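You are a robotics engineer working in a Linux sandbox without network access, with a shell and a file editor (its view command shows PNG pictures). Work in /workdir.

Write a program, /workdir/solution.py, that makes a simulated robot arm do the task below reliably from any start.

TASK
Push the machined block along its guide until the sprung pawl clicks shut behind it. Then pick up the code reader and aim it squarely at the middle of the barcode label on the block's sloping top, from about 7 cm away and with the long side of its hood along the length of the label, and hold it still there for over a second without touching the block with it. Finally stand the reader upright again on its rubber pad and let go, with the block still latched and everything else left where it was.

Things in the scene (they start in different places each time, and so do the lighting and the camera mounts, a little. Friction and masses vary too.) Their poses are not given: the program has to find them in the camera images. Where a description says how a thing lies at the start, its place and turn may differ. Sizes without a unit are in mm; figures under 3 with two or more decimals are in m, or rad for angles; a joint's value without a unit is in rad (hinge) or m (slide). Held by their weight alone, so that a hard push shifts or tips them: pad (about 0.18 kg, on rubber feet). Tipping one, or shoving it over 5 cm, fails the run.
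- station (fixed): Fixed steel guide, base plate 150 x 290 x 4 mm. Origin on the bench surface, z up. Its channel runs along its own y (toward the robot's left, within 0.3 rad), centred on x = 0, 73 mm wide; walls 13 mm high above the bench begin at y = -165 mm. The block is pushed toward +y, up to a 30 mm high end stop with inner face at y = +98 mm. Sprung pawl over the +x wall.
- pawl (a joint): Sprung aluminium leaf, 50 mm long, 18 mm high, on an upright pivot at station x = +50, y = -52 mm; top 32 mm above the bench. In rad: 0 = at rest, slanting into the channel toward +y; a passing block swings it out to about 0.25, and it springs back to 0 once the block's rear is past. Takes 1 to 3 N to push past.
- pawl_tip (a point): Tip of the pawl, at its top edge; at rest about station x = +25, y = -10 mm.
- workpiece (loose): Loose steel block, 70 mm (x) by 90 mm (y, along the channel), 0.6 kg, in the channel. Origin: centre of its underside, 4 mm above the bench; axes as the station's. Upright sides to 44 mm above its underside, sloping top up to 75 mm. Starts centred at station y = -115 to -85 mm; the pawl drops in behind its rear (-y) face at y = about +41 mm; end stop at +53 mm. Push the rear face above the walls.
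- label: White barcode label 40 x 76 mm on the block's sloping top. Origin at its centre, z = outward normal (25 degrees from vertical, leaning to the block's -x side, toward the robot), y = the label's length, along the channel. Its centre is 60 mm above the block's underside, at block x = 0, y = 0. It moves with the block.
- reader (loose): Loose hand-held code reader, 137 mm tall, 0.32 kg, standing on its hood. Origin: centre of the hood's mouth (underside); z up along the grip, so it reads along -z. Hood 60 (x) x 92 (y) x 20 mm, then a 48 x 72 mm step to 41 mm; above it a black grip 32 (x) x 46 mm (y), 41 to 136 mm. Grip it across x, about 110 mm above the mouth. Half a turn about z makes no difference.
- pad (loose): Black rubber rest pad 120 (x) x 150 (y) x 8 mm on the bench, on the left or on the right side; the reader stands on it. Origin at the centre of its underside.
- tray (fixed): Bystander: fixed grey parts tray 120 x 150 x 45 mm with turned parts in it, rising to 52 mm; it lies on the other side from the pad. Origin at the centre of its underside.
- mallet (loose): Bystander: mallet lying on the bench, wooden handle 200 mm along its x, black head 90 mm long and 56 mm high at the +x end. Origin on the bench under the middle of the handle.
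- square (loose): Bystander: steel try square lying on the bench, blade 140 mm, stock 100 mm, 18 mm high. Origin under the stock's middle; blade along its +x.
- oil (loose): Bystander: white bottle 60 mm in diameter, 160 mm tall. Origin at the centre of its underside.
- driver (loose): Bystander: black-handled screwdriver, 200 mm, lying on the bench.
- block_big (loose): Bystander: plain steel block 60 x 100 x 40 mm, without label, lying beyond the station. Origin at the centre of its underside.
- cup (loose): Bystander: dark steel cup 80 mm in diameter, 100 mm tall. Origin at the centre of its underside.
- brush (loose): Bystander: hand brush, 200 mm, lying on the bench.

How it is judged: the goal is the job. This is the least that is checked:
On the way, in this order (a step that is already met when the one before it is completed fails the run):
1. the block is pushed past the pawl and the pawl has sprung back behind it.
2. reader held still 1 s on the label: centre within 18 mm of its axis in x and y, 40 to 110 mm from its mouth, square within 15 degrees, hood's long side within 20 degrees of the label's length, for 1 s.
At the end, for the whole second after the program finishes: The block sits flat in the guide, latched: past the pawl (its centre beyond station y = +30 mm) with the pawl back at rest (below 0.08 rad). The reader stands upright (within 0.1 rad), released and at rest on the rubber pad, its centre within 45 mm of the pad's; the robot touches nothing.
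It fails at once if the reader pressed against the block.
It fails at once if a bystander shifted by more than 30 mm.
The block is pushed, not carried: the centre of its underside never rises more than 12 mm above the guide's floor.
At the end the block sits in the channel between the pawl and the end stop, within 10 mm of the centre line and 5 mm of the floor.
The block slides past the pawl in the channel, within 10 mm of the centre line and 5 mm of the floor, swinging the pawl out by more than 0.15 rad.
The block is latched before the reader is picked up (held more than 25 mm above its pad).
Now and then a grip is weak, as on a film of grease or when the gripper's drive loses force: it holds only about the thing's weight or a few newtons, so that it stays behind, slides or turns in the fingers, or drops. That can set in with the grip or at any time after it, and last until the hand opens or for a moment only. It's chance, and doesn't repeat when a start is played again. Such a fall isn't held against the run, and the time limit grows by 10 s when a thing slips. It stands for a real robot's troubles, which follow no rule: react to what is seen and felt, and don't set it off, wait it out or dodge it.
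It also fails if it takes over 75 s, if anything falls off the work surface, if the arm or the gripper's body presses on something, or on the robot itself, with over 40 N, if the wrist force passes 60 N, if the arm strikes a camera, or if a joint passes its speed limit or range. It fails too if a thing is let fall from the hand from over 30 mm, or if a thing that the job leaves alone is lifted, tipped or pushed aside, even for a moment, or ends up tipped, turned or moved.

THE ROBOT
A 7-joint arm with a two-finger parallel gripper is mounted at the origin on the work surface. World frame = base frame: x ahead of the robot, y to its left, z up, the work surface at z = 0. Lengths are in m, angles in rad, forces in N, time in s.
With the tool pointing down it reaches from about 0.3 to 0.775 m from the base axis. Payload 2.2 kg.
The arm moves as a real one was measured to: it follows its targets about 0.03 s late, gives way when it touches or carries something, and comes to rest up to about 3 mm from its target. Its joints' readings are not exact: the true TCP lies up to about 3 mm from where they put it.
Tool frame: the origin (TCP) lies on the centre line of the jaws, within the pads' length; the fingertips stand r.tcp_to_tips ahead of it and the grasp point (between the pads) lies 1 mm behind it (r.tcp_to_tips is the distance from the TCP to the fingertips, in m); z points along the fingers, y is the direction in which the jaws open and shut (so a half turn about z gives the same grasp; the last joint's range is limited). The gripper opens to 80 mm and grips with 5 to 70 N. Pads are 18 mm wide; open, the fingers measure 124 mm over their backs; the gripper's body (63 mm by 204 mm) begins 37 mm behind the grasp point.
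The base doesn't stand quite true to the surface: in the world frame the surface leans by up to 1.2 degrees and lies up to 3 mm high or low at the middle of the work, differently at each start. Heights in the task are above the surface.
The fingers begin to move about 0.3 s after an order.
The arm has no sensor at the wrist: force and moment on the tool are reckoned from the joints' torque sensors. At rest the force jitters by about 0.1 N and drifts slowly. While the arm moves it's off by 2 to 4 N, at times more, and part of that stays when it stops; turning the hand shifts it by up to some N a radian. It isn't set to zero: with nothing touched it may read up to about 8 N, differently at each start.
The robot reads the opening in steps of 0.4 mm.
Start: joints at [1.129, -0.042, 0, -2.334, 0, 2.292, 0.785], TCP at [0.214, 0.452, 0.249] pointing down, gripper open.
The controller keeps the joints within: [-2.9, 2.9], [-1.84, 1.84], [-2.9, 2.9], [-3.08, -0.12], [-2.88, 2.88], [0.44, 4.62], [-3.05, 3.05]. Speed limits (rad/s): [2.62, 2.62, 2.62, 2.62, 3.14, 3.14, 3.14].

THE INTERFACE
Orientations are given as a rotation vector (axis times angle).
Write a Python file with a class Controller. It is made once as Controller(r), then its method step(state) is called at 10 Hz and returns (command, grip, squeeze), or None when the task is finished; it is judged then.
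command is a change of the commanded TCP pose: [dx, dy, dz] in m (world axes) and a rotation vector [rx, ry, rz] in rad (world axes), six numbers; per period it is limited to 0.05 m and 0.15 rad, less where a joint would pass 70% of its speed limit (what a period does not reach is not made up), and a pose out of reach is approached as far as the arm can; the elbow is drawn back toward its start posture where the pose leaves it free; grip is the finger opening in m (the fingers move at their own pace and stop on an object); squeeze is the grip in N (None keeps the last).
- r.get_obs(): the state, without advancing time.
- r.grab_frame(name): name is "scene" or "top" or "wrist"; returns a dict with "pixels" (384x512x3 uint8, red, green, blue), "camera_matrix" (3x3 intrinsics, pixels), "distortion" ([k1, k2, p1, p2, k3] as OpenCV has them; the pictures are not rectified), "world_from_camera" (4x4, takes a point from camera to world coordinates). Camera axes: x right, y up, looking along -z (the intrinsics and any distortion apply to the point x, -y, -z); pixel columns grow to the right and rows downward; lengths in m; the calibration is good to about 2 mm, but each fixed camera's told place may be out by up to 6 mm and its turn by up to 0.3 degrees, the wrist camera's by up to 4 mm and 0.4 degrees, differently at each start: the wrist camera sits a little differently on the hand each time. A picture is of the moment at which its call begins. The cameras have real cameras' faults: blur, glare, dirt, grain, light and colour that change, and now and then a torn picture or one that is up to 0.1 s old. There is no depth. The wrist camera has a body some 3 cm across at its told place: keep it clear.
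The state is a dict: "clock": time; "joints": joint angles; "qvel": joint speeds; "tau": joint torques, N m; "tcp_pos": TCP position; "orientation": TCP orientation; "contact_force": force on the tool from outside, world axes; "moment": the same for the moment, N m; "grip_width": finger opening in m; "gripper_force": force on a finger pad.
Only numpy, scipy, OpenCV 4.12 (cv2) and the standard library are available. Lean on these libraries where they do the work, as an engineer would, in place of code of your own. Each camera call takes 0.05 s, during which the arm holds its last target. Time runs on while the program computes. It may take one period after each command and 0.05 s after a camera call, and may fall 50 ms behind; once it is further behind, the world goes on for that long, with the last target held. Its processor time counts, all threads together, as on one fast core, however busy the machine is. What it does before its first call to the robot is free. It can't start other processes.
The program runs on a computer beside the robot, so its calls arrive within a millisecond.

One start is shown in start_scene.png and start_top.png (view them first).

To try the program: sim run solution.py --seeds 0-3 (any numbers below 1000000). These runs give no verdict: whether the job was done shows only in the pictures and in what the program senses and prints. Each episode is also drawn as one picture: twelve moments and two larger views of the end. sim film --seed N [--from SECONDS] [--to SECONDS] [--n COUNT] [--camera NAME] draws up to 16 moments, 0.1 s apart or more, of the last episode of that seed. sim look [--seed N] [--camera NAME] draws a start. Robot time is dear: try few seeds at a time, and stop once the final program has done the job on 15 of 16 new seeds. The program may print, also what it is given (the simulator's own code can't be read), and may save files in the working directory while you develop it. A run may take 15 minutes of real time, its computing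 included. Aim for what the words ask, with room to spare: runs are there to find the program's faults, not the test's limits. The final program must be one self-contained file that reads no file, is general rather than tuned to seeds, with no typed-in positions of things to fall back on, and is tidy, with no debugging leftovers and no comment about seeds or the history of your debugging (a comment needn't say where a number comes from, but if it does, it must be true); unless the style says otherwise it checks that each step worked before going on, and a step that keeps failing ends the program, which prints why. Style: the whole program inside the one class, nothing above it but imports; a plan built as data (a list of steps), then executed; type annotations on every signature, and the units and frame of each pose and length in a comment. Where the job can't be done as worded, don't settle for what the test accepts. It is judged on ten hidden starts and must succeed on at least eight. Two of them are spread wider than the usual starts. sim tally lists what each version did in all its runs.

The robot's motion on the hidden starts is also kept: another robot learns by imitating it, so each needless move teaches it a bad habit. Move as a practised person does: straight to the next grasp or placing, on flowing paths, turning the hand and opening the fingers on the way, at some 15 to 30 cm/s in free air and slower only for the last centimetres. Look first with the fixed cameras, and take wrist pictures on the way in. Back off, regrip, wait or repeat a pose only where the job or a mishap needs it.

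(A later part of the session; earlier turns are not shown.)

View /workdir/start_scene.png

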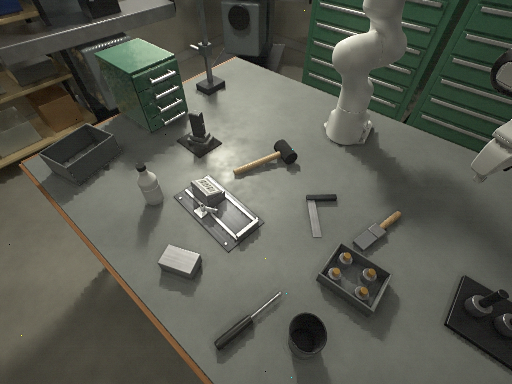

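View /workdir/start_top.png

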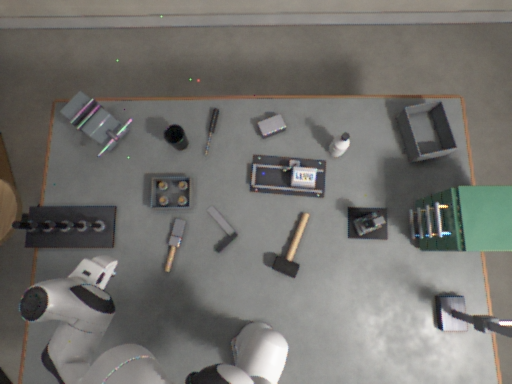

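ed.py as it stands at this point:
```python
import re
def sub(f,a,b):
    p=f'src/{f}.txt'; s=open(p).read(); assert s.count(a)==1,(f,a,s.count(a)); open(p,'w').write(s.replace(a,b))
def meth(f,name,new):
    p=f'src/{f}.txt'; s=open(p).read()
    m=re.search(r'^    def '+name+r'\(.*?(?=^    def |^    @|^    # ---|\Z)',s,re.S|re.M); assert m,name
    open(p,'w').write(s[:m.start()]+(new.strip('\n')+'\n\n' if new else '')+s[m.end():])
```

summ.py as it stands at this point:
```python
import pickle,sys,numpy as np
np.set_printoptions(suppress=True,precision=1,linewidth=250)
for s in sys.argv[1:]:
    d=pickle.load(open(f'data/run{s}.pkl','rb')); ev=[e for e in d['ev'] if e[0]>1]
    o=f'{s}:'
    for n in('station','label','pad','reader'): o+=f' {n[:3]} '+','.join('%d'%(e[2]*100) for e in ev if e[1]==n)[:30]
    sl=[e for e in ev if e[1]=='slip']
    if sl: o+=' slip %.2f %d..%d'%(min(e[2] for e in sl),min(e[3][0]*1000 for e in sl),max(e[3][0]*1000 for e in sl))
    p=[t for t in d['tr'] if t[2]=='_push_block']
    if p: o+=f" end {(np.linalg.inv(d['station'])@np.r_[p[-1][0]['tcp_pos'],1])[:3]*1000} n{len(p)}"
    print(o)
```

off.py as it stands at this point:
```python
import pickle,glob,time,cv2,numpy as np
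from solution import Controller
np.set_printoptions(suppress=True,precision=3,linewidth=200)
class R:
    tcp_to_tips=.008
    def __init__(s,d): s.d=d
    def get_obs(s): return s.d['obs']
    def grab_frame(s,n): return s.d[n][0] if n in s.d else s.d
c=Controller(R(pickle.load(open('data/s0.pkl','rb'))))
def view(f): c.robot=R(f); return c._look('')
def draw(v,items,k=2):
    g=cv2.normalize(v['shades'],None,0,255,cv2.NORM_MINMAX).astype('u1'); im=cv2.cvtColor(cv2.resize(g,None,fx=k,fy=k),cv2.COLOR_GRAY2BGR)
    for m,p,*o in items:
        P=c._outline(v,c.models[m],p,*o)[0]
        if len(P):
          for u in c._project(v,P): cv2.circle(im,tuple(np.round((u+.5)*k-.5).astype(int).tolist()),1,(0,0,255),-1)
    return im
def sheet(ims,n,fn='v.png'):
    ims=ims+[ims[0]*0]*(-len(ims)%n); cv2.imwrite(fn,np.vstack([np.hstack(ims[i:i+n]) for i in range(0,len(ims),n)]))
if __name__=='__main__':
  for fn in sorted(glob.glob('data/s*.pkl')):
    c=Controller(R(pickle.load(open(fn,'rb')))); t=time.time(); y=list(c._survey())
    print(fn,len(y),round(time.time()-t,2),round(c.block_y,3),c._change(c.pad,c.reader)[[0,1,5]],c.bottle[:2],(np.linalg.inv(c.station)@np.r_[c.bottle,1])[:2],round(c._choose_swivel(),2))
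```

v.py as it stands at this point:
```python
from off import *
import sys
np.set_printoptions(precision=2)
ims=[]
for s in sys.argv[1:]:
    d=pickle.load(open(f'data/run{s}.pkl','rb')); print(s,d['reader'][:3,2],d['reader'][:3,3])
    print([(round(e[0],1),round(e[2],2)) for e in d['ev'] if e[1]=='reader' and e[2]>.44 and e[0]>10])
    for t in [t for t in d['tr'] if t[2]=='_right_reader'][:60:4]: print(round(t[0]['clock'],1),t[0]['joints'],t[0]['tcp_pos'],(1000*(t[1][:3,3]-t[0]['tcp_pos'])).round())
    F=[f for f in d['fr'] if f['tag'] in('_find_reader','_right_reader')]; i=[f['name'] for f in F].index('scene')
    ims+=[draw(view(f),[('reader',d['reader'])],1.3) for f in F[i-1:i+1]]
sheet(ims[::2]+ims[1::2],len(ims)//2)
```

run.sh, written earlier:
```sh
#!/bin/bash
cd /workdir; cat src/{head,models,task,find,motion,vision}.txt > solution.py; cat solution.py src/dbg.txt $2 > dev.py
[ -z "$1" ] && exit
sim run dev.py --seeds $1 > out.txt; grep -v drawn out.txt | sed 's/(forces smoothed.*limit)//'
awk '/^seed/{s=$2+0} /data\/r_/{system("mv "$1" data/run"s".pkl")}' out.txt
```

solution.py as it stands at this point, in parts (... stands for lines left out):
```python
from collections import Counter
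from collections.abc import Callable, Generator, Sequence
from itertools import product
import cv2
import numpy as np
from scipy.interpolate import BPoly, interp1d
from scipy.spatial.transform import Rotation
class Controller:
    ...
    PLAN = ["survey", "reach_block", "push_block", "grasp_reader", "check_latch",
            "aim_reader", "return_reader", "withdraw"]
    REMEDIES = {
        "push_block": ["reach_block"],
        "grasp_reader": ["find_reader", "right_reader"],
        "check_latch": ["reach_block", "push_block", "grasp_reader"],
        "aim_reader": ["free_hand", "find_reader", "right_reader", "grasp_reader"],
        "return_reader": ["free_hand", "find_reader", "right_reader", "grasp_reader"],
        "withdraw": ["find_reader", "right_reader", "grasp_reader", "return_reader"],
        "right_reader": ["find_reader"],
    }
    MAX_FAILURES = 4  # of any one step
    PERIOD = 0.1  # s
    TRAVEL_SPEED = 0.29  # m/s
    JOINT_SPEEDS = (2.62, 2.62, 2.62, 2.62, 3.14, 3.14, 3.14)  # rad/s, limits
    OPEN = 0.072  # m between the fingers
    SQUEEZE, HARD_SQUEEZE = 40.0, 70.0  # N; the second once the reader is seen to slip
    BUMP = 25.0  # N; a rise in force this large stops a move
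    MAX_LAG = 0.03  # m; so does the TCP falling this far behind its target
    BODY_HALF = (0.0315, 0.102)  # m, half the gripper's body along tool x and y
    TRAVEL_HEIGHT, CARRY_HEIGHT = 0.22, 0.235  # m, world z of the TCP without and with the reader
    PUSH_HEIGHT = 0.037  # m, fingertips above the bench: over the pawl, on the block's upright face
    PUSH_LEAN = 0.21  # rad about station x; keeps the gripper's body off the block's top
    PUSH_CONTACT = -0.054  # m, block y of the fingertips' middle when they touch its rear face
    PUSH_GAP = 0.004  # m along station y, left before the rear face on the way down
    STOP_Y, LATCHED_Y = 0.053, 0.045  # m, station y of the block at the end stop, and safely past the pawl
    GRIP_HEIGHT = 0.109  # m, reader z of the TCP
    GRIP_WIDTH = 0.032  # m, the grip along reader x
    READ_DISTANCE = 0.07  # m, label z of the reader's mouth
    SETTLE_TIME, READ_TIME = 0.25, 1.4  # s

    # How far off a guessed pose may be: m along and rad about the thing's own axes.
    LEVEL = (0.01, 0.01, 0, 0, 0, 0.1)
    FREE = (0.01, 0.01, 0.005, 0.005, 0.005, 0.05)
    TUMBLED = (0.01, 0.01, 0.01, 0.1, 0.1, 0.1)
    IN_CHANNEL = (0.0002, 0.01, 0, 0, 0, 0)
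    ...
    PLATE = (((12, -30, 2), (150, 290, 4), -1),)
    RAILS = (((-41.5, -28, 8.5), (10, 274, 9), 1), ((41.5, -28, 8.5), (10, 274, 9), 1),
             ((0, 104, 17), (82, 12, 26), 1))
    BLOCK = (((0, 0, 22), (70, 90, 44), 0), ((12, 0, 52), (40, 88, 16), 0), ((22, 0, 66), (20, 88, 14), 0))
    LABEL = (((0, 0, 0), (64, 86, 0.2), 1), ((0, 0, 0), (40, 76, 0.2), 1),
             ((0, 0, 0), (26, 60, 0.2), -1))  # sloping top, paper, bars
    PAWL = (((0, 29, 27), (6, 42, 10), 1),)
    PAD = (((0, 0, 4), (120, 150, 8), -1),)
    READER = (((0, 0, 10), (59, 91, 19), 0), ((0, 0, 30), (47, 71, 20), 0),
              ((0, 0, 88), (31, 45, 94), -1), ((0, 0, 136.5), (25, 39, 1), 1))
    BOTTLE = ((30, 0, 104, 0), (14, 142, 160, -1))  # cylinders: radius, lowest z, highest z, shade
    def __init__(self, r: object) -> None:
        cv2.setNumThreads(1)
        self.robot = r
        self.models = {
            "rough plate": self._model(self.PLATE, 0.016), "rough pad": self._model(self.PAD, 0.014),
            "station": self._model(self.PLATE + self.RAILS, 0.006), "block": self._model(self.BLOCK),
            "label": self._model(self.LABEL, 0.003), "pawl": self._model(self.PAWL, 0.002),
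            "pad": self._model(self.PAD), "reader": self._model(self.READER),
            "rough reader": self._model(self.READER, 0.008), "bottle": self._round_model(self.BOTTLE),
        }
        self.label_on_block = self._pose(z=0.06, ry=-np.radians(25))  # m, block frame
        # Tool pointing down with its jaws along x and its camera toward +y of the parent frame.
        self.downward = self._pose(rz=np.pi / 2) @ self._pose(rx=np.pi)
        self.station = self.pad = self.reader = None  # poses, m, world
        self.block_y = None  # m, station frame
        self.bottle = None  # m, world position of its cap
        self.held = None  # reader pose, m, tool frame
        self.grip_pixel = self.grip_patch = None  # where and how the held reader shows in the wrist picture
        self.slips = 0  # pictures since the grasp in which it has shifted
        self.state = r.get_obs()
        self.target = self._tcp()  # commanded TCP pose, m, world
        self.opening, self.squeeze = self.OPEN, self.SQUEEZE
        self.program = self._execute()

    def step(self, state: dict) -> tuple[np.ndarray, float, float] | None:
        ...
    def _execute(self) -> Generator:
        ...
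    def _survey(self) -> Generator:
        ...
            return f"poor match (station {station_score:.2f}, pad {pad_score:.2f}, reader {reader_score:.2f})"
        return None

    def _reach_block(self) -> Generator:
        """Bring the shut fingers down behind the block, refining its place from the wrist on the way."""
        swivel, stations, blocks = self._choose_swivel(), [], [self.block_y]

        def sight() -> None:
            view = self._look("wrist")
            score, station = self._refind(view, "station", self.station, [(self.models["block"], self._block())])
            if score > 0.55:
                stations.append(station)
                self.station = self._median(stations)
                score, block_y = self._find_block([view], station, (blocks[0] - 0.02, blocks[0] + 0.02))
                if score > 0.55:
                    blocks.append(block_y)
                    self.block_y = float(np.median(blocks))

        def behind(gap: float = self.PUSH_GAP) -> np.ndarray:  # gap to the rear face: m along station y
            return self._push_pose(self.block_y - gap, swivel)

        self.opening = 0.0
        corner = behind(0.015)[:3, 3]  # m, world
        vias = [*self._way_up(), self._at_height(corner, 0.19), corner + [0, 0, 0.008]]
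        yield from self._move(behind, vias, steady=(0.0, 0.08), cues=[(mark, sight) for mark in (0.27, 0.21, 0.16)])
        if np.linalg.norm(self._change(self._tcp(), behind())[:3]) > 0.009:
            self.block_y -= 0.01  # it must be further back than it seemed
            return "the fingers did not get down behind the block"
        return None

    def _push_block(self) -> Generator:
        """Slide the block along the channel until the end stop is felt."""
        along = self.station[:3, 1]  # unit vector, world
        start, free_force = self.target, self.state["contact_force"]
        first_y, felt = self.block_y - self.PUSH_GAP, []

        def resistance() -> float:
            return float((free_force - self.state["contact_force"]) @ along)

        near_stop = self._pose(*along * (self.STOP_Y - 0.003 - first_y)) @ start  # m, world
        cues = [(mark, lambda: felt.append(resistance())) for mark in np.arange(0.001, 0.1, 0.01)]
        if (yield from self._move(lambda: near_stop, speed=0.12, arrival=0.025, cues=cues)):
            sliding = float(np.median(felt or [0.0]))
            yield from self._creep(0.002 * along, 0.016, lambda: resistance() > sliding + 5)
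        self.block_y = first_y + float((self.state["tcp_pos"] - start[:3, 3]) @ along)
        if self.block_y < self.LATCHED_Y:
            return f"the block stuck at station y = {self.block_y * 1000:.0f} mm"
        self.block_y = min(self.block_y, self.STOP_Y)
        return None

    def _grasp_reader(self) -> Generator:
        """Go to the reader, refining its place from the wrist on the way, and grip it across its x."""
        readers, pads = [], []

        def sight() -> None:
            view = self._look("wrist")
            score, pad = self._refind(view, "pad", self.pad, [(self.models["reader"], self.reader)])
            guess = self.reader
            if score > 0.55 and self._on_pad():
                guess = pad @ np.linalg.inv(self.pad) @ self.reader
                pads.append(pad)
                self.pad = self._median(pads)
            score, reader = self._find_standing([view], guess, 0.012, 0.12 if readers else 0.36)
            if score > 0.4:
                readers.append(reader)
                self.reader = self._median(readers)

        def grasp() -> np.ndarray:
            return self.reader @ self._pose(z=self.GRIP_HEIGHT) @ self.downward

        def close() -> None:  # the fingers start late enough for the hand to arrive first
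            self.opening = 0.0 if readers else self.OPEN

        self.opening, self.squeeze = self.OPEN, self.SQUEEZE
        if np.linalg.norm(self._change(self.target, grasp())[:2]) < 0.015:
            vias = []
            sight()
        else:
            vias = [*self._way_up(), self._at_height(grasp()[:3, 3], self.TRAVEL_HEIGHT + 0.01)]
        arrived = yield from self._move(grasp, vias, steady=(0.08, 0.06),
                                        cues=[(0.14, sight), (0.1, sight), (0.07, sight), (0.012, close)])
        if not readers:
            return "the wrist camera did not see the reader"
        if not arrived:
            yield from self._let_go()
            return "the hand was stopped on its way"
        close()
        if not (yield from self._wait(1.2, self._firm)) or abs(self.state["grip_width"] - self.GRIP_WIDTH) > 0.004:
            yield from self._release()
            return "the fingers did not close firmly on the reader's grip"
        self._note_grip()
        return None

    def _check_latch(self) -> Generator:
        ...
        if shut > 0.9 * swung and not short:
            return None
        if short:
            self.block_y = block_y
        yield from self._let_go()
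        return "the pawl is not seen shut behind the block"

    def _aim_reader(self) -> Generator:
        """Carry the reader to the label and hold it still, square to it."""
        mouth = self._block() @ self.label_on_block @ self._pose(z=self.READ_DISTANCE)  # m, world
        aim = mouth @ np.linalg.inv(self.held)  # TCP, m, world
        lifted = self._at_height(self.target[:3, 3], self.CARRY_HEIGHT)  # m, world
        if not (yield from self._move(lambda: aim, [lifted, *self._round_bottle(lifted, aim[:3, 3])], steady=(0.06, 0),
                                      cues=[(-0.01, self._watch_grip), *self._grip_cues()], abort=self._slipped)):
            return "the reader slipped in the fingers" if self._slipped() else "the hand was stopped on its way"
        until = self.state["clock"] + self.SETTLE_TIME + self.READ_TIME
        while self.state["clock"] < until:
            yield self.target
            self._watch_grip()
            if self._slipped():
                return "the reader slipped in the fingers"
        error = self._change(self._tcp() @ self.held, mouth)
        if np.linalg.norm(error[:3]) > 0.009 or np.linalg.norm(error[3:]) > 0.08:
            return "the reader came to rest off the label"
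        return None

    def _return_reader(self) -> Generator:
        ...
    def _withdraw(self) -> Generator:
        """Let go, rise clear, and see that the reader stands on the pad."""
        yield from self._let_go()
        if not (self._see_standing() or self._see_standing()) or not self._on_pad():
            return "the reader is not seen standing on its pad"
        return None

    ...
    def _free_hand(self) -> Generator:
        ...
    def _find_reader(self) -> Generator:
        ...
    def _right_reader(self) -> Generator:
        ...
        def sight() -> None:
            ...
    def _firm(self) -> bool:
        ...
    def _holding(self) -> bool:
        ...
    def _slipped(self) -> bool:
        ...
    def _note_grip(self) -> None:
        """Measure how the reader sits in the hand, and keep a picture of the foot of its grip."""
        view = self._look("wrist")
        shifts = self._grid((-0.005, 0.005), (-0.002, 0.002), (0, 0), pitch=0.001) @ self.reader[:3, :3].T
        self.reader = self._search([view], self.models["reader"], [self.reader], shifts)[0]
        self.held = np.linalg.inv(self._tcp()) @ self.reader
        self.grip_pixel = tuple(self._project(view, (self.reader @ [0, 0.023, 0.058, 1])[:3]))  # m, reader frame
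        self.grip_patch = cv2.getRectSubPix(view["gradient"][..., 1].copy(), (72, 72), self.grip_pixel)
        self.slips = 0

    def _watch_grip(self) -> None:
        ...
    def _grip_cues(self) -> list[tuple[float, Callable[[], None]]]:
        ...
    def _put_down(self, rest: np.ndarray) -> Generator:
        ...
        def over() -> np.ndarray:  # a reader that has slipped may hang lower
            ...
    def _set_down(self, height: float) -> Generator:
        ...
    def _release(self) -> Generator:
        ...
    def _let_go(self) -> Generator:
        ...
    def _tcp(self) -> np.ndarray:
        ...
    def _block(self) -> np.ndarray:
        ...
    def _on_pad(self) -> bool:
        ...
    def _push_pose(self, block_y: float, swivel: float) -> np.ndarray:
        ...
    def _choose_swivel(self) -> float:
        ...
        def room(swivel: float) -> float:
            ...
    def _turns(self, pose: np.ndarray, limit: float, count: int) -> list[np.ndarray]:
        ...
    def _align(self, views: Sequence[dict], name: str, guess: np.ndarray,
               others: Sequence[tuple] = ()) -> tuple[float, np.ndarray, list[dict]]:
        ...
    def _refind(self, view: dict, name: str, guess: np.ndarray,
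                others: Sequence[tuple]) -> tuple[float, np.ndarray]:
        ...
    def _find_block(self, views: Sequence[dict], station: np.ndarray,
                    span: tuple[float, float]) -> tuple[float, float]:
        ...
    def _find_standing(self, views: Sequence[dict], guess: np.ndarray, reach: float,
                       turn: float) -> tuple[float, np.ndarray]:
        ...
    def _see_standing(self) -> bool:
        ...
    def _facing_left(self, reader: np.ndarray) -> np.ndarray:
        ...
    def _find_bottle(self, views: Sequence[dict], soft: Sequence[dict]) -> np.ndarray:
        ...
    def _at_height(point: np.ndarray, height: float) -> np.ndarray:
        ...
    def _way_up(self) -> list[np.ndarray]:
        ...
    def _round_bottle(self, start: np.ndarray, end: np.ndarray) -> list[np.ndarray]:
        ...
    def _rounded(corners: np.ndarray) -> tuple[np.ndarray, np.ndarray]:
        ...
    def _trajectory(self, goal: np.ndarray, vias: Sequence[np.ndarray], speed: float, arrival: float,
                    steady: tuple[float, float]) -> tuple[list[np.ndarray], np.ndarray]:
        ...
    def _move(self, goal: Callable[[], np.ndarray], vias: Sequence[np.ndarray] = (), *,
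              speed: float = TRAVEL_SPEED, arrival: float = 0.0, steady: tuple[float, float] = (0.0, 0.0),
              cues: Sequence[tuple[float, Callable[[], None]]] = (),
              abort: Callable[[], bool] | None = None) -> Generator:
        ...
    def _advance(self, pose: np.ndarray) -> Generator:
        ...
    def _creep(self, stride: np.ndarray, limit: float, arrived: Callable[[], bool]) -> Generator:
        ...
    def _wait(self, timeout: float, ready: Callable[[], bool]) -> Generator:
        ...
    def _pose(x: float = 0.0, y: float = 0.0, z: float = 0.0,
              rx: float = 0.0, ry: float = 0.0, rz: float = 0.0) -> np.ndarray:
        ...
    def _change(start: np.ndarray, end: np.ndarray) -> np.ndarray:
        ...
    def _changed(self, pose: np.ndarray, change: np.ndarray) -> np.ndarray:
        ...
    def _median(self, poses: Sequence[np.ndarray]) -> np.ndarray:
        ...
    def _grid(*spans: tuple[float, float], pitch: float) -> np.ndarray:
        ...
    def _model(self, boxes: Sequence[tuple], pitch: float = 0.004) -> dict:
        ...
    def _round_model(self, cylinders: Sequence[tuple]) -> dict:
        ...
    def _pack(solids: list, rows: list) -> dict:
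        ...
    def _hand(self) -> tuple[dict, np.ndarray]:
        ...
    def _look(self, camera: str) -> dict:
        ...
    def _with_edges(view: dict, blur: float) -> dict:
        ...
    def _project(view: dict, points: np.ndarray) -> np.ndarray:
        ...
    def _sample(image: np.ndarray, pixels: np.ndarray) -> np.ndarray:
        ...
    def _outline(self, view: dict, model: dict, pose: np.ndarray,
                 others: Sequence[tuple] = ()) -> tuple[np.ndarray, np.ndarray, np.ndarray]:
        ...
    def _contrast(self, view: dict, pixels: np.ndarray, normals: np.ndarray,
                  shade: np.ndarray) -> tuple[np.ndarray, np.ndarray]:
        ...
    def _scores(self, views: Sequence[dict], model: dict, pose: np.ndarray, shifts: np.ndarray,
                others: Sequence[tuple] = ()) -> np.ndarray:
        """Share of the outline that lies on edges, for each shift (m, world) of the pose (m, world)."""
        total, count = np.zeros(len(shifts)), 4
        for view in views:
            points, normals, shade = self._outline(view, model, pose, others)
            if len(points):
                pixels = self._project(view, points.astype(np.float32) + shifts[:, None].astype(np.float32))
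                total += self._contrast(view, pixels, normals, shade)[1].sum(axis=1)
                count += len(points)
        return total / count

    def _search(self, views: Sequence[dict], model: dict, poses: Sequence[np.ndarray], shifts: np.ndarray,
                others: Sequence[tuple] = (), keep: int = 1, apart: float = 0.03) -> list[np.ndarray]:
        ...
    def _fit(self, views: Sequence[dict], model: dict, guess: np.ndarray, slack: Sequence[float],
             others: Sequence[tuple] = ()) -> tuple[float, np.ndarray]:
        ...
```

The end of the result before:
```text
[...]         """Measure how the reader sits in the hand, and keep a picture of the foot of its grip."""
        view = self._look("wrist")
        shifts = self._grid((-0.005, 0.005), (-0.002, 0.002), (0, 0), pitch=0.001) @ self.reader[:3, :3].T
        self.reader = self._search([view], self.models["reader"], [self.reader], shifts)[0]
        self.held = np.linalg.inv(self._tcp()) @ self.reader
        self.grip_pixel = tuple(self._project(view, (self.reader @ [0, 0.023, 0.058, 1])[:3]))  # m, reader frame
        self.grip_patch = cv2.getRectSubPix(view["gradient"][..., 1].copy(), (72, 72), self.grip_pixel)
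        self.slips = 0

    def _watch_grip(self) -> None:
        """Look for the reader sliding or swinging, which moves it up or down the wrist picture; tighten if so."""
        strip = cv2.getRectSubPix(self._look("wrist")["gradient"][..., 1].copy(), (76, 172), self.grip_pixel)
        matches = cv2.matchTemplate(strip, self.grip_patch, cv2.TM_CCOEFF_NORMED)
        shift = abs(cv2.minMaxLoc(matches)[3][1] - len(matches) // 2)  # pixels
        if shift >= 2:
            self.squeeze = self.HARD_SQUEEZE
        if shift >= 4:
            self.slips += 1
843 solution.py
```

```bash
cd /workdir; python3 - <<'E'
from ed import *
sub('task','# m, world position of its cap','# position, m, world')
sub('task','''        if not (self._see_standing() or self._see_standing()) or not self._on_pad():''','''        standing = any(self._see_standing() for _ in range(2))  # a picture may be torn
        if not (standing and self._on_pad()):''')
sub('task','''        self.grip_pixel = tuple(self._project(view, (self.reader @ [0, 0.023, 0.058, 1])[:3]))  # m, reader frame
''','''        foot = (self.reader @ [0, 0.023, 0.058, 1])[:3]  # m, world
        self.grip_pixel = tuple(self._project(view, foot))
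''')
sub('task','''        def sight() -> None:
            view = self._look("wrist")
            score, pad''','''        def sight() -> None:
            view = self._look("wrist")
            score, pad''')
sub('task','readers, pads = [], []','readers, pads = [], []  # sighted poses, m, world')
sub('task','[], [self.block_y]','[], [self.block_y]  # rad; m, world; m, station y')
sub('task','self.target, self.state["contact_force"]\n','self.target, self.state["contact_force"]  # m and N, world\n')
sub('task','self.block_y - self.PUSH_GAP, []','self.block_y - self.PUSH_GAP, []  # m, station frame; N')
sub('vision','np.zeros(len(shifts)), 4','np.zeros(len(shifts)), 0')
sub('vision','return total / count','return total / max(count, 0.18 * len(model["points"]))  # a thing that is mostly hidden scores low')
E
cat > inj.txt <<'E'
    n=0
    def inject(s,c):
        if s.robot.tag=='_aim_reader' and not np.any(np.abs(c[0])>1e-9):
            s.n+=1
            if s.n==8:
                v=s._look('scene'); b=[(s.models['block'],s._block())]
                _,st,_=s._align([v],'station',s.station,b); y=s._find_block([v],st,(.03,.06))[1]
                L=st@s._pose(0,y,.004)@s.label_on_block
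                g=s._search([v],s.models['reader'],[L@s._pose(z=.07)],s._grid((-.02,.02),(-.02,.02),(0,0),pitch=.002)@L[:3,:3].T)[0]
                sc,r=s._fit([v],s.models['reader'],g,(.005,.005,.005,.03,.03,.05))
                print('AIM',round(sc,2),round(y,4),(s._change(np.eye(4),np.linalg.inv(L)@r)*[1e3,1e3,1e3,57,57,57]).round(1))
        return c
E
./run.sh 50-53 inj.txt; python3 summ.py 50 51 52 53
```

```text
seed 50: ran (21.48 s, 0.43 s of it while the program computed)
  peaks : {'wrist_N': 11.9, 'joint_speed': 0.45}
  printed:
    AIM 0.74 0.0512 [-5.4  5.3 68.4  1.4 -0.7 -0.3]
    Done: block latched, reader held on the label and stood back on its pad.
    data/r_1799219161.8470.pkl t=20.1
seed 51: ran (19.2 s, 0.4 s of it while the program computed)
  peaks : {'wrist_N': 7.14, 'joint_speed': 0.6}
  printed:
    AIM 0.74 0.0549 [-7.8 -2.3 70.1  0.8  0.1 -1.5]
    Done: block latched, reader held on the label and stood back on its pad.
    data/r_1799219159.1018.pkl t=17.9
seed 52: ran (22.35 s, 0.45 s of it while the program computed)
  peaks : {'wrist_N': 7.84, 'joint_speed': 0.42}
  printed:
    AIM 0.78 0.0527 [ 2.6  3.  67.5  0.6 -1.   1.2]
    Done: block latched, reader held on the label and stood back on its pad.
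    data/r_1799219164.9918.pkl t=21.0
seed 53: ran (20.2 s, 0.45 s of it while the program computed)
  peaks : {'wrist_N': 6.18, 'joint_speed': 0.44}
  printed:
    AIM 0.66 0.0529 [-8.2  4.1 69.4  1.5 -0.5  1.2]
    Done: block latched, reader held on the label and stood back on its pad.
    data/r_1799219160.5726.pkl t=18.9
4 run
50: sta 72,88,87,78,64,60 lab 51,53,63,64,58 pad 92,90,88 rea 65,71,67,67,62,65,73,66,66 slip 40.00 0..1 end [ 0.9 -2.9 44.4] n19
51: sta 85,90,77,79,67,64 lab 75,68,73,65,50 pad 95,95,95 rea 69,69,74,74,76,76,74,79,79 slip 40.00 0..0 end [ 0.1 -4.  44.7] n19
52: sta 85,87,93,86,75,70 lab 66,70,73,73,65 pad 91,89,89 rea 65,67,73,73,69,69,77,63,63 slip 40.00 0..0 end [-0.7  0.6 45.3] n21
53: sta 84,86,79,80,79,78 lab 55,59,49,64,61 pad 95,93,91 rea 69,76,79,79,71,71,66,67,73 slip 40.00 0..0 end [  1.  -10.1  44.4] n15
```

```bash
cd /workdir; cat > v.py <<'E'
from off import *
ims=[]
for s in (50,51,52,53):
    d=pickle.load(open(f'data/run{s}.pkl','rb'))
    F=[f for f in d['fr'] if f['name']=='wrist' and .028<f['obs']['grip_width']<.035]
    v=view(F[0]); c.reader=c._tcp()@np.linalg.inv(c._pose(z=.109)@c.downward); c._note_grip(); o=[]
    for f in F[1:]:
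        m=cv2.matchTemplate(cv2.getRectSubPix(view(f)['gradient'][...,1].copy(),(76,172),c.grip_pixel),c.grip_patch,cv2.TM_CCOEFF_NORMED); o.append('%d/%.2f/%.2f'%(cv2.minMaxLoc(m)[3][1]-50,m.max(),m[49:52].max()))
    print(s,*o)
    f=[f for f in F if f['tag']=='_aim_reader'][-1]; v=view(f); r=c._tcp()@c.held
    oc=[(c.models['block'],d['station']@c._pose(0,.053,.004)),(c.models['reader'],r)]
    sc,st=c._refind(v,'station',d['station'],oc); L=st@c._pose(0,.053,.004)@c.label_on_block
    L=c._fit([v],c.models['label'],L,(.003,.003,0,0,0,0),oc[1:])[1]
    print('  aim',round(sc,2),(np.linalg.inv(L)@r)[:3,3]*1000)
    ims.append(draw(v,[('station',st,oc),('label',L,oc[1:]),('reader',r)])[:,280:780])
sheet(ims,4)
E
python3 v.py
```

View /workdir/v.png

```text
50 0/0.47/0.47 -1/0.48/0.48 0/0.36/0.36 0/0.36/0.36 0/0.47/0.47 0/0.37/0.37 0/0.44/0.44 0/0.47/0.47 0/0.35/0.35 1/0.36/0.36 0/0.46/0.46 0/0.38/0.38 0/0.44/0.44 -1/0.38/0.38 0/0.47/0.47 -3/0.33/0.31 1/0.39/0.39 -3/0.33/0.29 -2/0.43/0.41 -1/0.29/0.29 0/0.37/0.37 -1/0.39/0.39
  aim 0.83 [-2.216  0.948 68.675]
51 0/0.99/0.99 0/0.99/0.99 0/0.98/0.98 0/0.97/0.97 0/0.96/0.96 0/0.93/0.93 0/0.94/0.94 0/0.93/0.93 0/0.94/0.94 0/0.94/0.94 0/0.94/0.94 0/0.94/0.94 0/0.94/0.94 0/0.94/0.94 0/0.93/0.93 0/0.93/0.93 0/0.93/0.93 0/0.94/0.94 0/0.96/0.96 0/0.98/0.98 0/0.99/0.99
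  aim 0.91 [-0.145 -1.578 70.666]
52 0/0.95/0.95 0/0.91/0.91 0/0.58/0.58 0/0.73/0.73 -1/0.39/0.39 -1/0.58/0.58 -1/0.56/0.56 -1/0.64/0.64 -1/0.63/0.63 -1/0.63/0.63 -1/0.63/0.63 -1/0.60/0.60 -1/0.63/0.63 -1/0.64/0.64 -1/0.62/0.62 -1/0.62/0.62 -1/0.63/0.63 -1/0.64/0.64 -1/0.63/0.63 -1/0.62/0.62 -1/0.52/0.52 -1/0.41/0.41 0/0.64/0.64 0/0.48/0.48 0/0.81/0.81
  aim 0.81 [-2.009  0.497 66.127]
53 0/0.89/0.89 0/0.86/0.86 0/0.80/0.80 0/0.77/0.77 0/0.73/0.73 0/0.62/0.62 -1/0.60/0.60 -1/0.70/0.70 -1/0.62/0.62 0/0.65/0.65 -1/0.62/0.62 0/0.65/0.65 -1/0.62/0.62 -1/0.63/0.63 -1/0.66/0.66 0/0.61/0.61 0/0.65/0.65 -1/0.60/0.60 -1/0.65/0.65 0/0.75/0.75 0/0.70/0.70 0/0.85/0.85
  aim 0.73 [-2.206  2.338 71.018]
```

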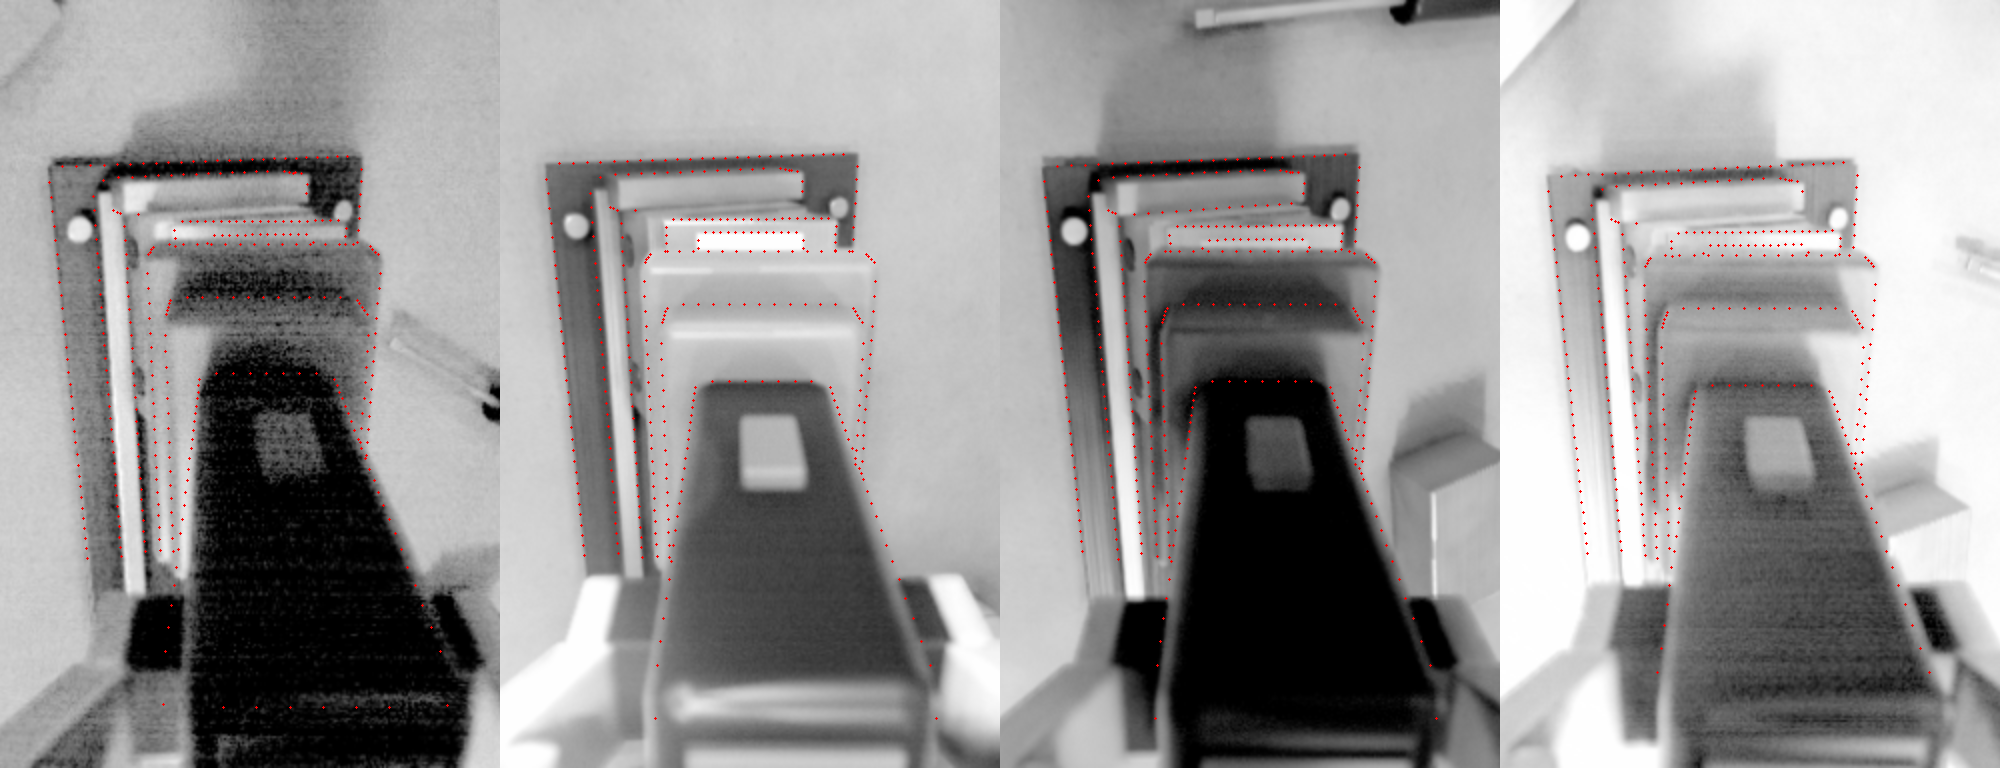

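```bash
cd /workdir; python3 - <<'E'
from ed import *
sub('task','cv2.getRectSubPix(view["gradient"][..., 1].copy(), (72, 72), self.grip_pixel)','self._grip_edges(view, (72, 72))')
meth('task','_watch_grip','''
    def _grip_edges(self, view: dict, size: tuple[int, int]) -> np.ndarray:
        """The level edges in a window (pixels) on the held reader, with the grain smoothed out along them."""
        return cv2.getRectSubPix(cv2.blur(view["gradient"][..., 1], (13, 3)), size, self.grip_pixel)

    def _watch_grip(self) -> None:
        """Look for the reader sliding or swinging, which moves it up or down the wrist picture; tighten if so."""
        strip = self._grip_edges(self._look("wrist"), (76, 172))
        matches = cv2.matchTemplate(strip, self.grip_patch, cv2.TM_CCOEFF_NORMED)
        in_place = matches[len(matches) // 2 - 2:len(matches) // 2 + 3].max()
        if matches.max() > in_place + 0.02:
            self.squeeze = self.HARD_SQUEEZE
        if matches.max() > in_place + 0.12:
            self.slips += 1
''')
sub('head','0.053, 0.045  # m, station y of the block at the end stop, and safely past the pawl','0.053, 0.041  # m, station y of the block at the end stop, and where the pawl drops in')
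sub('task','min(self.block_y, self.STOP_Y)','self.STOP_Y')
sub('task','self.STOP_Y - 0.003 - first_y','self.STOP_Y - 0.005 - first_y')
sub('task','0.002 * along, 0.016','0.002 * along, 0.02')
E
./run.sh; cat > v.py <<'E'
from off import *
for s in (50,51,52,53,11,12,17,20,23,28,30,1,2):
    d=pickle.load(open(f'data/run{s}.pkl','rb'))
    F=[f for f in d['fr'] if f['name']=='wrist' and .028<f['obs']['grip_width']<.035]
    v=view(F[0]); c.reader=c._tcp()@np.linalg.inv(c._pose(z=.109)@c.downward); c._note_grip(); o=[]
    for f in F[1:]:
        m=cv2.matchTemplate(c._grip_edges(view(f),(76,172)),c.grip_patch,cv2.TM_CCOEFF_NORMED); o.append((m.max()-m[48:53].max(),m[48:53].max()))
    o=np.array(o); print(s,o[:,1].min().round(2),(o[:,0]*100).astype(int))
E
python3 v.py
```

```text
50 0.44 [0 0 0 0 0 0 0 0 0 0 0 0 0 0 0 0 0 0 0 0 0 0]
51 0.94 [0 0 0 0 0 0 0 0 0 0 0 0 0 0 0 0 0 0 0 0 0]
52 0.45 [0 0 0 0 0 0 0 0 0 0 0 0 0 0 0 0 0 0 0 0 0 0 0 0 0]
53 0.62 [0 0 0 0 0 0 0 0 0 0 0 0 0 0 0 0 0 0 0 0 0 0]
11 0.59 [0 0 0 0 0 0 0 0 0 0 0 0 0 0 0 0 0 0 0 0 0 0 0 0]
12 0.04 [ 0  0  1 28  1 29 48 31 34 51 56 36 32 46 47 43 38 42 45 45 57 40 53 54 20 19]
17 0.95 [0 0 0 0 0 0 0 0 0 0 0 0 0 0 0 0 0 0 0 0 0 0 0 0 0 0 0]
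20 0.58 [0 0 0 0 0 0 0 0 0 0 0 0 0 0 0 0 0 0 0 0 0 0 0 0]
23 0.7 [0 0 0 0 0 0 0 0 0 0 0 0 0 0 0 0 0 0 0 0 0 0 0 0 0 0]
28 0.68 [0 0 0 0 0 0 0 0 0 0 0 0 0 0 0 0 0 0 0 0 0 0 0 0 0]
30 0.57 [0 0 0 0 0 0 0 0 0 0 0 0 0 0 0 0 0 0 0 0 0 0 0 0 0 0 0 0 0 0 0]
1 0.93 [0 0 0 0 0 0 0 0 0 0 0 0 0 0 0 0 0 0 0 0 0 0 0 0]
2 0.97 [0 0 0 0 0 0 0 0 0 0 0 0 0 0 0 0 0 0 0 0 0 0 0 0 0 0]
```

```bash
cd /workdir; ./run.sh; grep -c "_grip_edges" solution.py; grep -n "self.ev\|SLIP\|seed" solution.py; sim run solution.py --seeds 1000-1015 | sed 's/(forces smoothed.*limit)//' | tee final.txt; sim tally | tail -3
```

```text
3
seed 1000: ran (20.22 s, 0.38 s of it while the program computed)
  peaks : {'wrist_N': 6.58, 'joint_speed': 0.43}
  printed:
    Done: block latched, reader held on the label and stood back on its pad.
seed 1001: ran (19.68 s, 0.43 s of it while the program computed)
  peaks : {'wrist_N': 7.32, 'joint_speed': 0.47}
  printed:
    Done: block latched, reader held on the label and stood back on its pad.
seed 1002: ran (18.89 s, 0.34 s of it while the program computed)
  peaks : {'wrist_N': 6.89, 'joint_speed': 0.35}
  printed:
    Done: block latched, reader held on the label and stood back on its pad.
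seed 1003: ran (19.3 s, 0.35 s of it while the program computed)
  peaks : {'wrist_N': 7.85, 'joint_speed': 0.47}
  printed:
    Done: block latched, reader held on the label and stood back on its pad.
seed 1004: ran (23.02 s, 0.42 s of it while the program computed)
  peaks : {'wrist_N': 7.93, 'joint_speed': 0.4}
  printed:
    aim_reader failed: the reader slipped in the fingers
    Done: block latched, reader held on the label and stood back on its pad.
seed 1005: ran (19.78 s, 0.43 s of it while the program computed)
  peaks : {'wrist_N': 9.26, 'joint_speed': 0.5}
  printed:
    Done: block latched, reader held on the label and stood back on its pad.
seed 1006: ran (19.64 s, 0.39 s of it while the program computed)
  peaks : {'wrist_N': 7.1, 'joint_speed': 0.42}
  printed:
    Done: block latched, reader held on the label and stood back on its pad.
seed 1007: ran (20.34 s, 0.39 s of it while the program computed)
  peaks : {'wrist_N': 6.59, 'joint_speed': 0.57}
  printed:
    Done: block latched, reader held on the label and stood back on its pad.
seed 1008: ran (17.56 s, 0.41 s of it while the program computed)
  peaks : {'wrist_N': 7.96, 'joint_speed': 0.43}
  printed:
    Done: block latched, reader held on the label and stood back on its pad.
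seed 1009: ran (20.11 s, 0.41 s of it while the program computed)
  peaks : {'wrist_N': 7.78, 'joint_speed': 0.53}
  printed:
    Done: block latched, reader held on the label and stood back on its pad.
seed 1010: ran (21.01 s, 0.46 s of it while the program computed)
  peaks : {'wrist_N': 6.5, 'joint_speed': 0.42}
  printed:
    Done: block latched, reader held on the label and stood back on its pad.
seed 1011: ran (18.88 s, 0.43 s of it while the program computed)
  peaks : {'wrist_N': 7.17, 'joint_speed': 0.38}
  printed:
    Done: block latched, reader held on the label and stood back on its pad.
seed 1012: ran (19.7 s, 0.35 s of it while the program computed)
  peaks : {'wrist_N': 5.82, 'joint_speed': 0.51}
  printed:
    Done: block latched, reader held on the label and stood back on its pad.
seed 1013: ran (18.37 s, 0.42 s of it while the program computed)
  peaks : {'wrist_N': 8.53, 'joint_speed': 0.4}
  printed:
    Done: block latched, reader held on the label and stood back on its pad.
seed 1014: ran (20.89 s, 0.44 s of it while the program computed)
  peaks : {'wrist_N': 7.56, 'joint_speed': 0.53}
  printed:
    Done: block latched, reader held on the label and stood back on its pad.
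seed 1015: ran (19.24 s, 0.39 s of it while the program computed)
  peaks : {'wrist_N': 8.19, 'joint_speed': 0.37}
  printed:
    Done: block latched, reader held on the label and stood back on its pad.
seed 1000 drawn, picture: /workdir/pics/film_62_1000.png
seed 1001 drawn, picture: /workdir/pics/film_62_1001.png
seed 1002 drawn, picture: /workdir/pics/film_62_1002.png
seed 1003 drawn, picture: /workdir/pics/film_62_1003.png
seed 1004 drawn, picture: /workdir/pics/film_62_1004.png
seed 1005 drawn, picture: /workdir/pics/film_62_1005.png
seed 1006 drawn, picture: /workdir/pics/film_62_1006.png
seed 1007 drawn, picture: /workdir/pics/film_62_1007.png
seed 1008 drawn, picture: /workdir/pics/film_62_1008.png
seed 1009 drawn, picture: /workdir/pics/film_62_1009.png
seed 1010 drawn, picture: /workdir/pics/film_62_1010.png
seed 1011 drawn, picture: /workdir/pics/film_62_1011.png
seed 1012 drawn, picture: /workdir/pics/film_62_1012.png
seed 1013 drawn, picture: /workdir/pics/film_62_1013.png
seed 1014 drawn, picture: /workdir/pics/film_62_1014.png
seed 1015 drawn, picture: /workdir/pics/film_62_1015.png
16 run
version 20, dev.py: 1 runs, on seeds 45; peak wrist force 8 N, highest fall 0 mm, largest shift of a thing to be left alone 0 mm
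version 21, dev.py: 4 runs, on seeds 50-53; peak wrist force 12 N, highest fall 0 mm, largest shift of a thing to be left alone 0 mm
version 22, solution.py as it stands: 16 runs, on seeds 1000-1015; peak wrist force 9 N, highest fall 0 mm, largest shift of a thing to be left alone 0 mm
```

```bash
cd /workdir; sim tally | cut -c1-170; python3 - <<'E'
import cv2,numpy as np,ast
I=[cv2.imread(f'pics/film_62_{s}.png') for s in range(1000,1016)]
T=[np.hstack([cv2.resize(i[675:,130:530],(200,225)),cv2.resize(i[815:965,790:990],(300,225),interpolation=cv2.INTER_CUBIC)]) for i in I]
cv2.imwrite('v.png',np.vstack([np.hstack(T[k:k+4]) for k in range(0,16,4)]))
t=ast.parse(open('solution.py').read()); print([type(n).__name__ for n in t.body])
print([n.name for n in ast.walk(t) if isinstance(n,ast.FunctionDef) and (n.returns is None or any(a.annotation is None and a.arg!='self' for a in n.args.args+n.args.kwonlyargs))])
E
```

View /workdir/v.png

View /workdir/pics/film_62_1004.png

```text
versions 1-10: 32 runs
version 11, dev.py: 1 runs, on seeds 42; peak wrist force 7 N, highest fall 55 mm, largest shift of a thing to be left alone 0 mm
version 12, dev.py: 1 runs, on seeds 44; peak wrist force 6 N, highest fall 62 mm, largest shift of a thing to be left alone 0 mm
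version 13, dev.py: 1 runs, on seeds 35; peak wrist force 35 N, highest fall 0 mm, largest shift of a thing to be left alone 0 mm
version 14, dev.py: 1 runs, on seeds 35; peak wrist force 8 N, highest fall 0 mm, largest shift of a thing to be left alone 0 mm
version 15, dev.py: 1 runs, on seeds 40; peak wrist force 8 N, highest fall 30 mm, largest shift of a thing to be left alone 1 mm
version 16, dev.py: 1 runs, on seeds 42; peak wrist force 7 N, highest fall 0 mm, largest shift of a thing to be left alone 0 mm
version 17, dev.py: 1 runs, on seeds 44; peak wrist force 43 N, highest fall 62 mm, largest shift of a thing to be left alone 0 mm
version 18, dev.py: 1 runs, on seeds 42; peak wrist force 6 N, highest fall 45 mm, largest shift of a thing to be left alone 0 mm
version 19, dev.py: 1 runs, on seeds 44; peak wrist force 9 N, highest fall 51 mm, largest shift of a thing to be left alone 0 mm
version 20, dev.py: 1 runs, on seeds 45; peak wrist force 8 N, highest fall 0 mm, largest shift of a thing to be left alone 0 mm
version 21, dev.py: 4 runs, on seeds 50-53; peak wrist force 12 N, highest fall 0 mm, largest shift of a thing to be left alone 0 mm
version 22, solution.py as it stands: 16 runs, on seeds 1000-1015; peak wrist force 9 N, highest fall 0 mm, largest shift of a thing to be left alone 0 mm
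['ImportFrom', 'ImportFrom', 'ImportFrom', 'Import', 'Import', 'ImportFrom', 'ImportFrom', 'ClassDef']
[]
```

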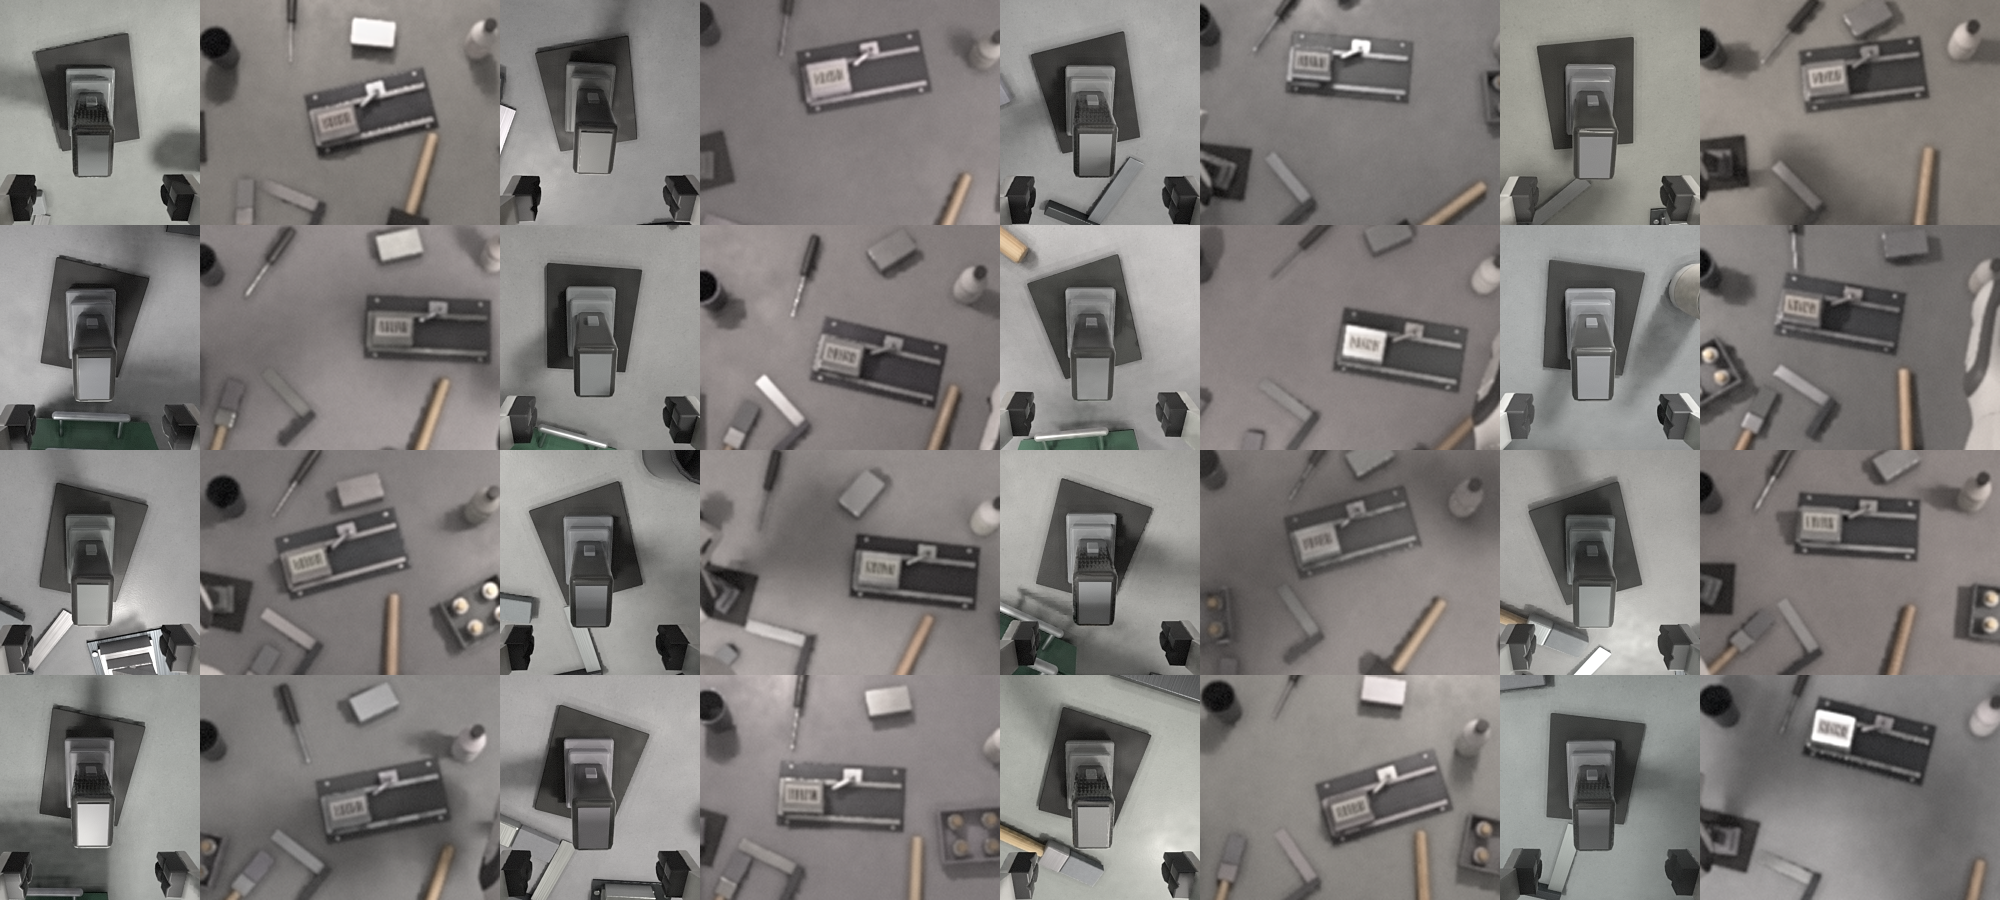

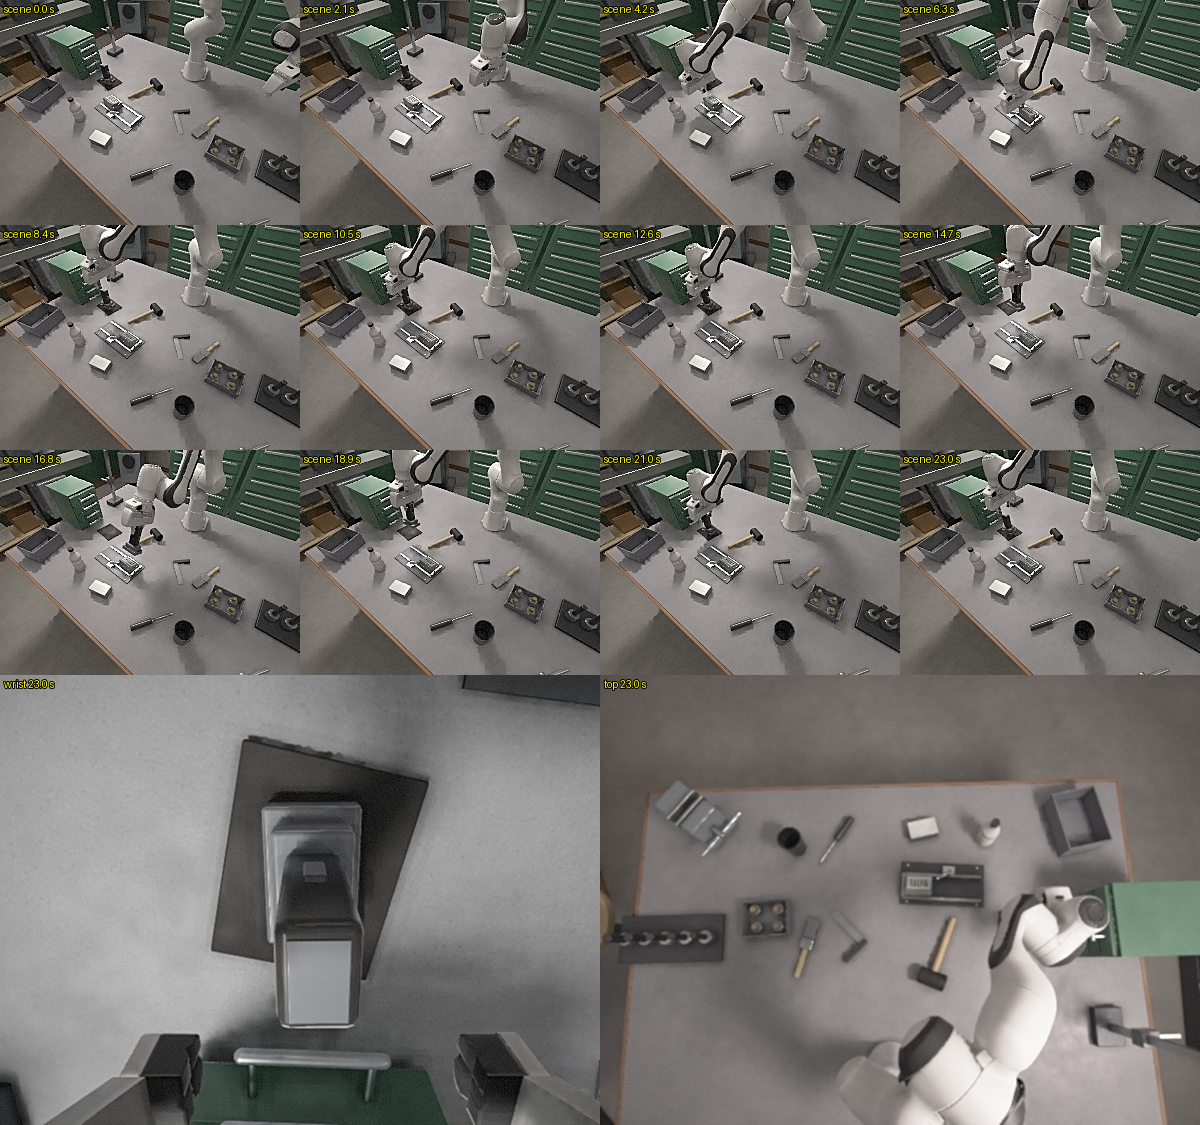

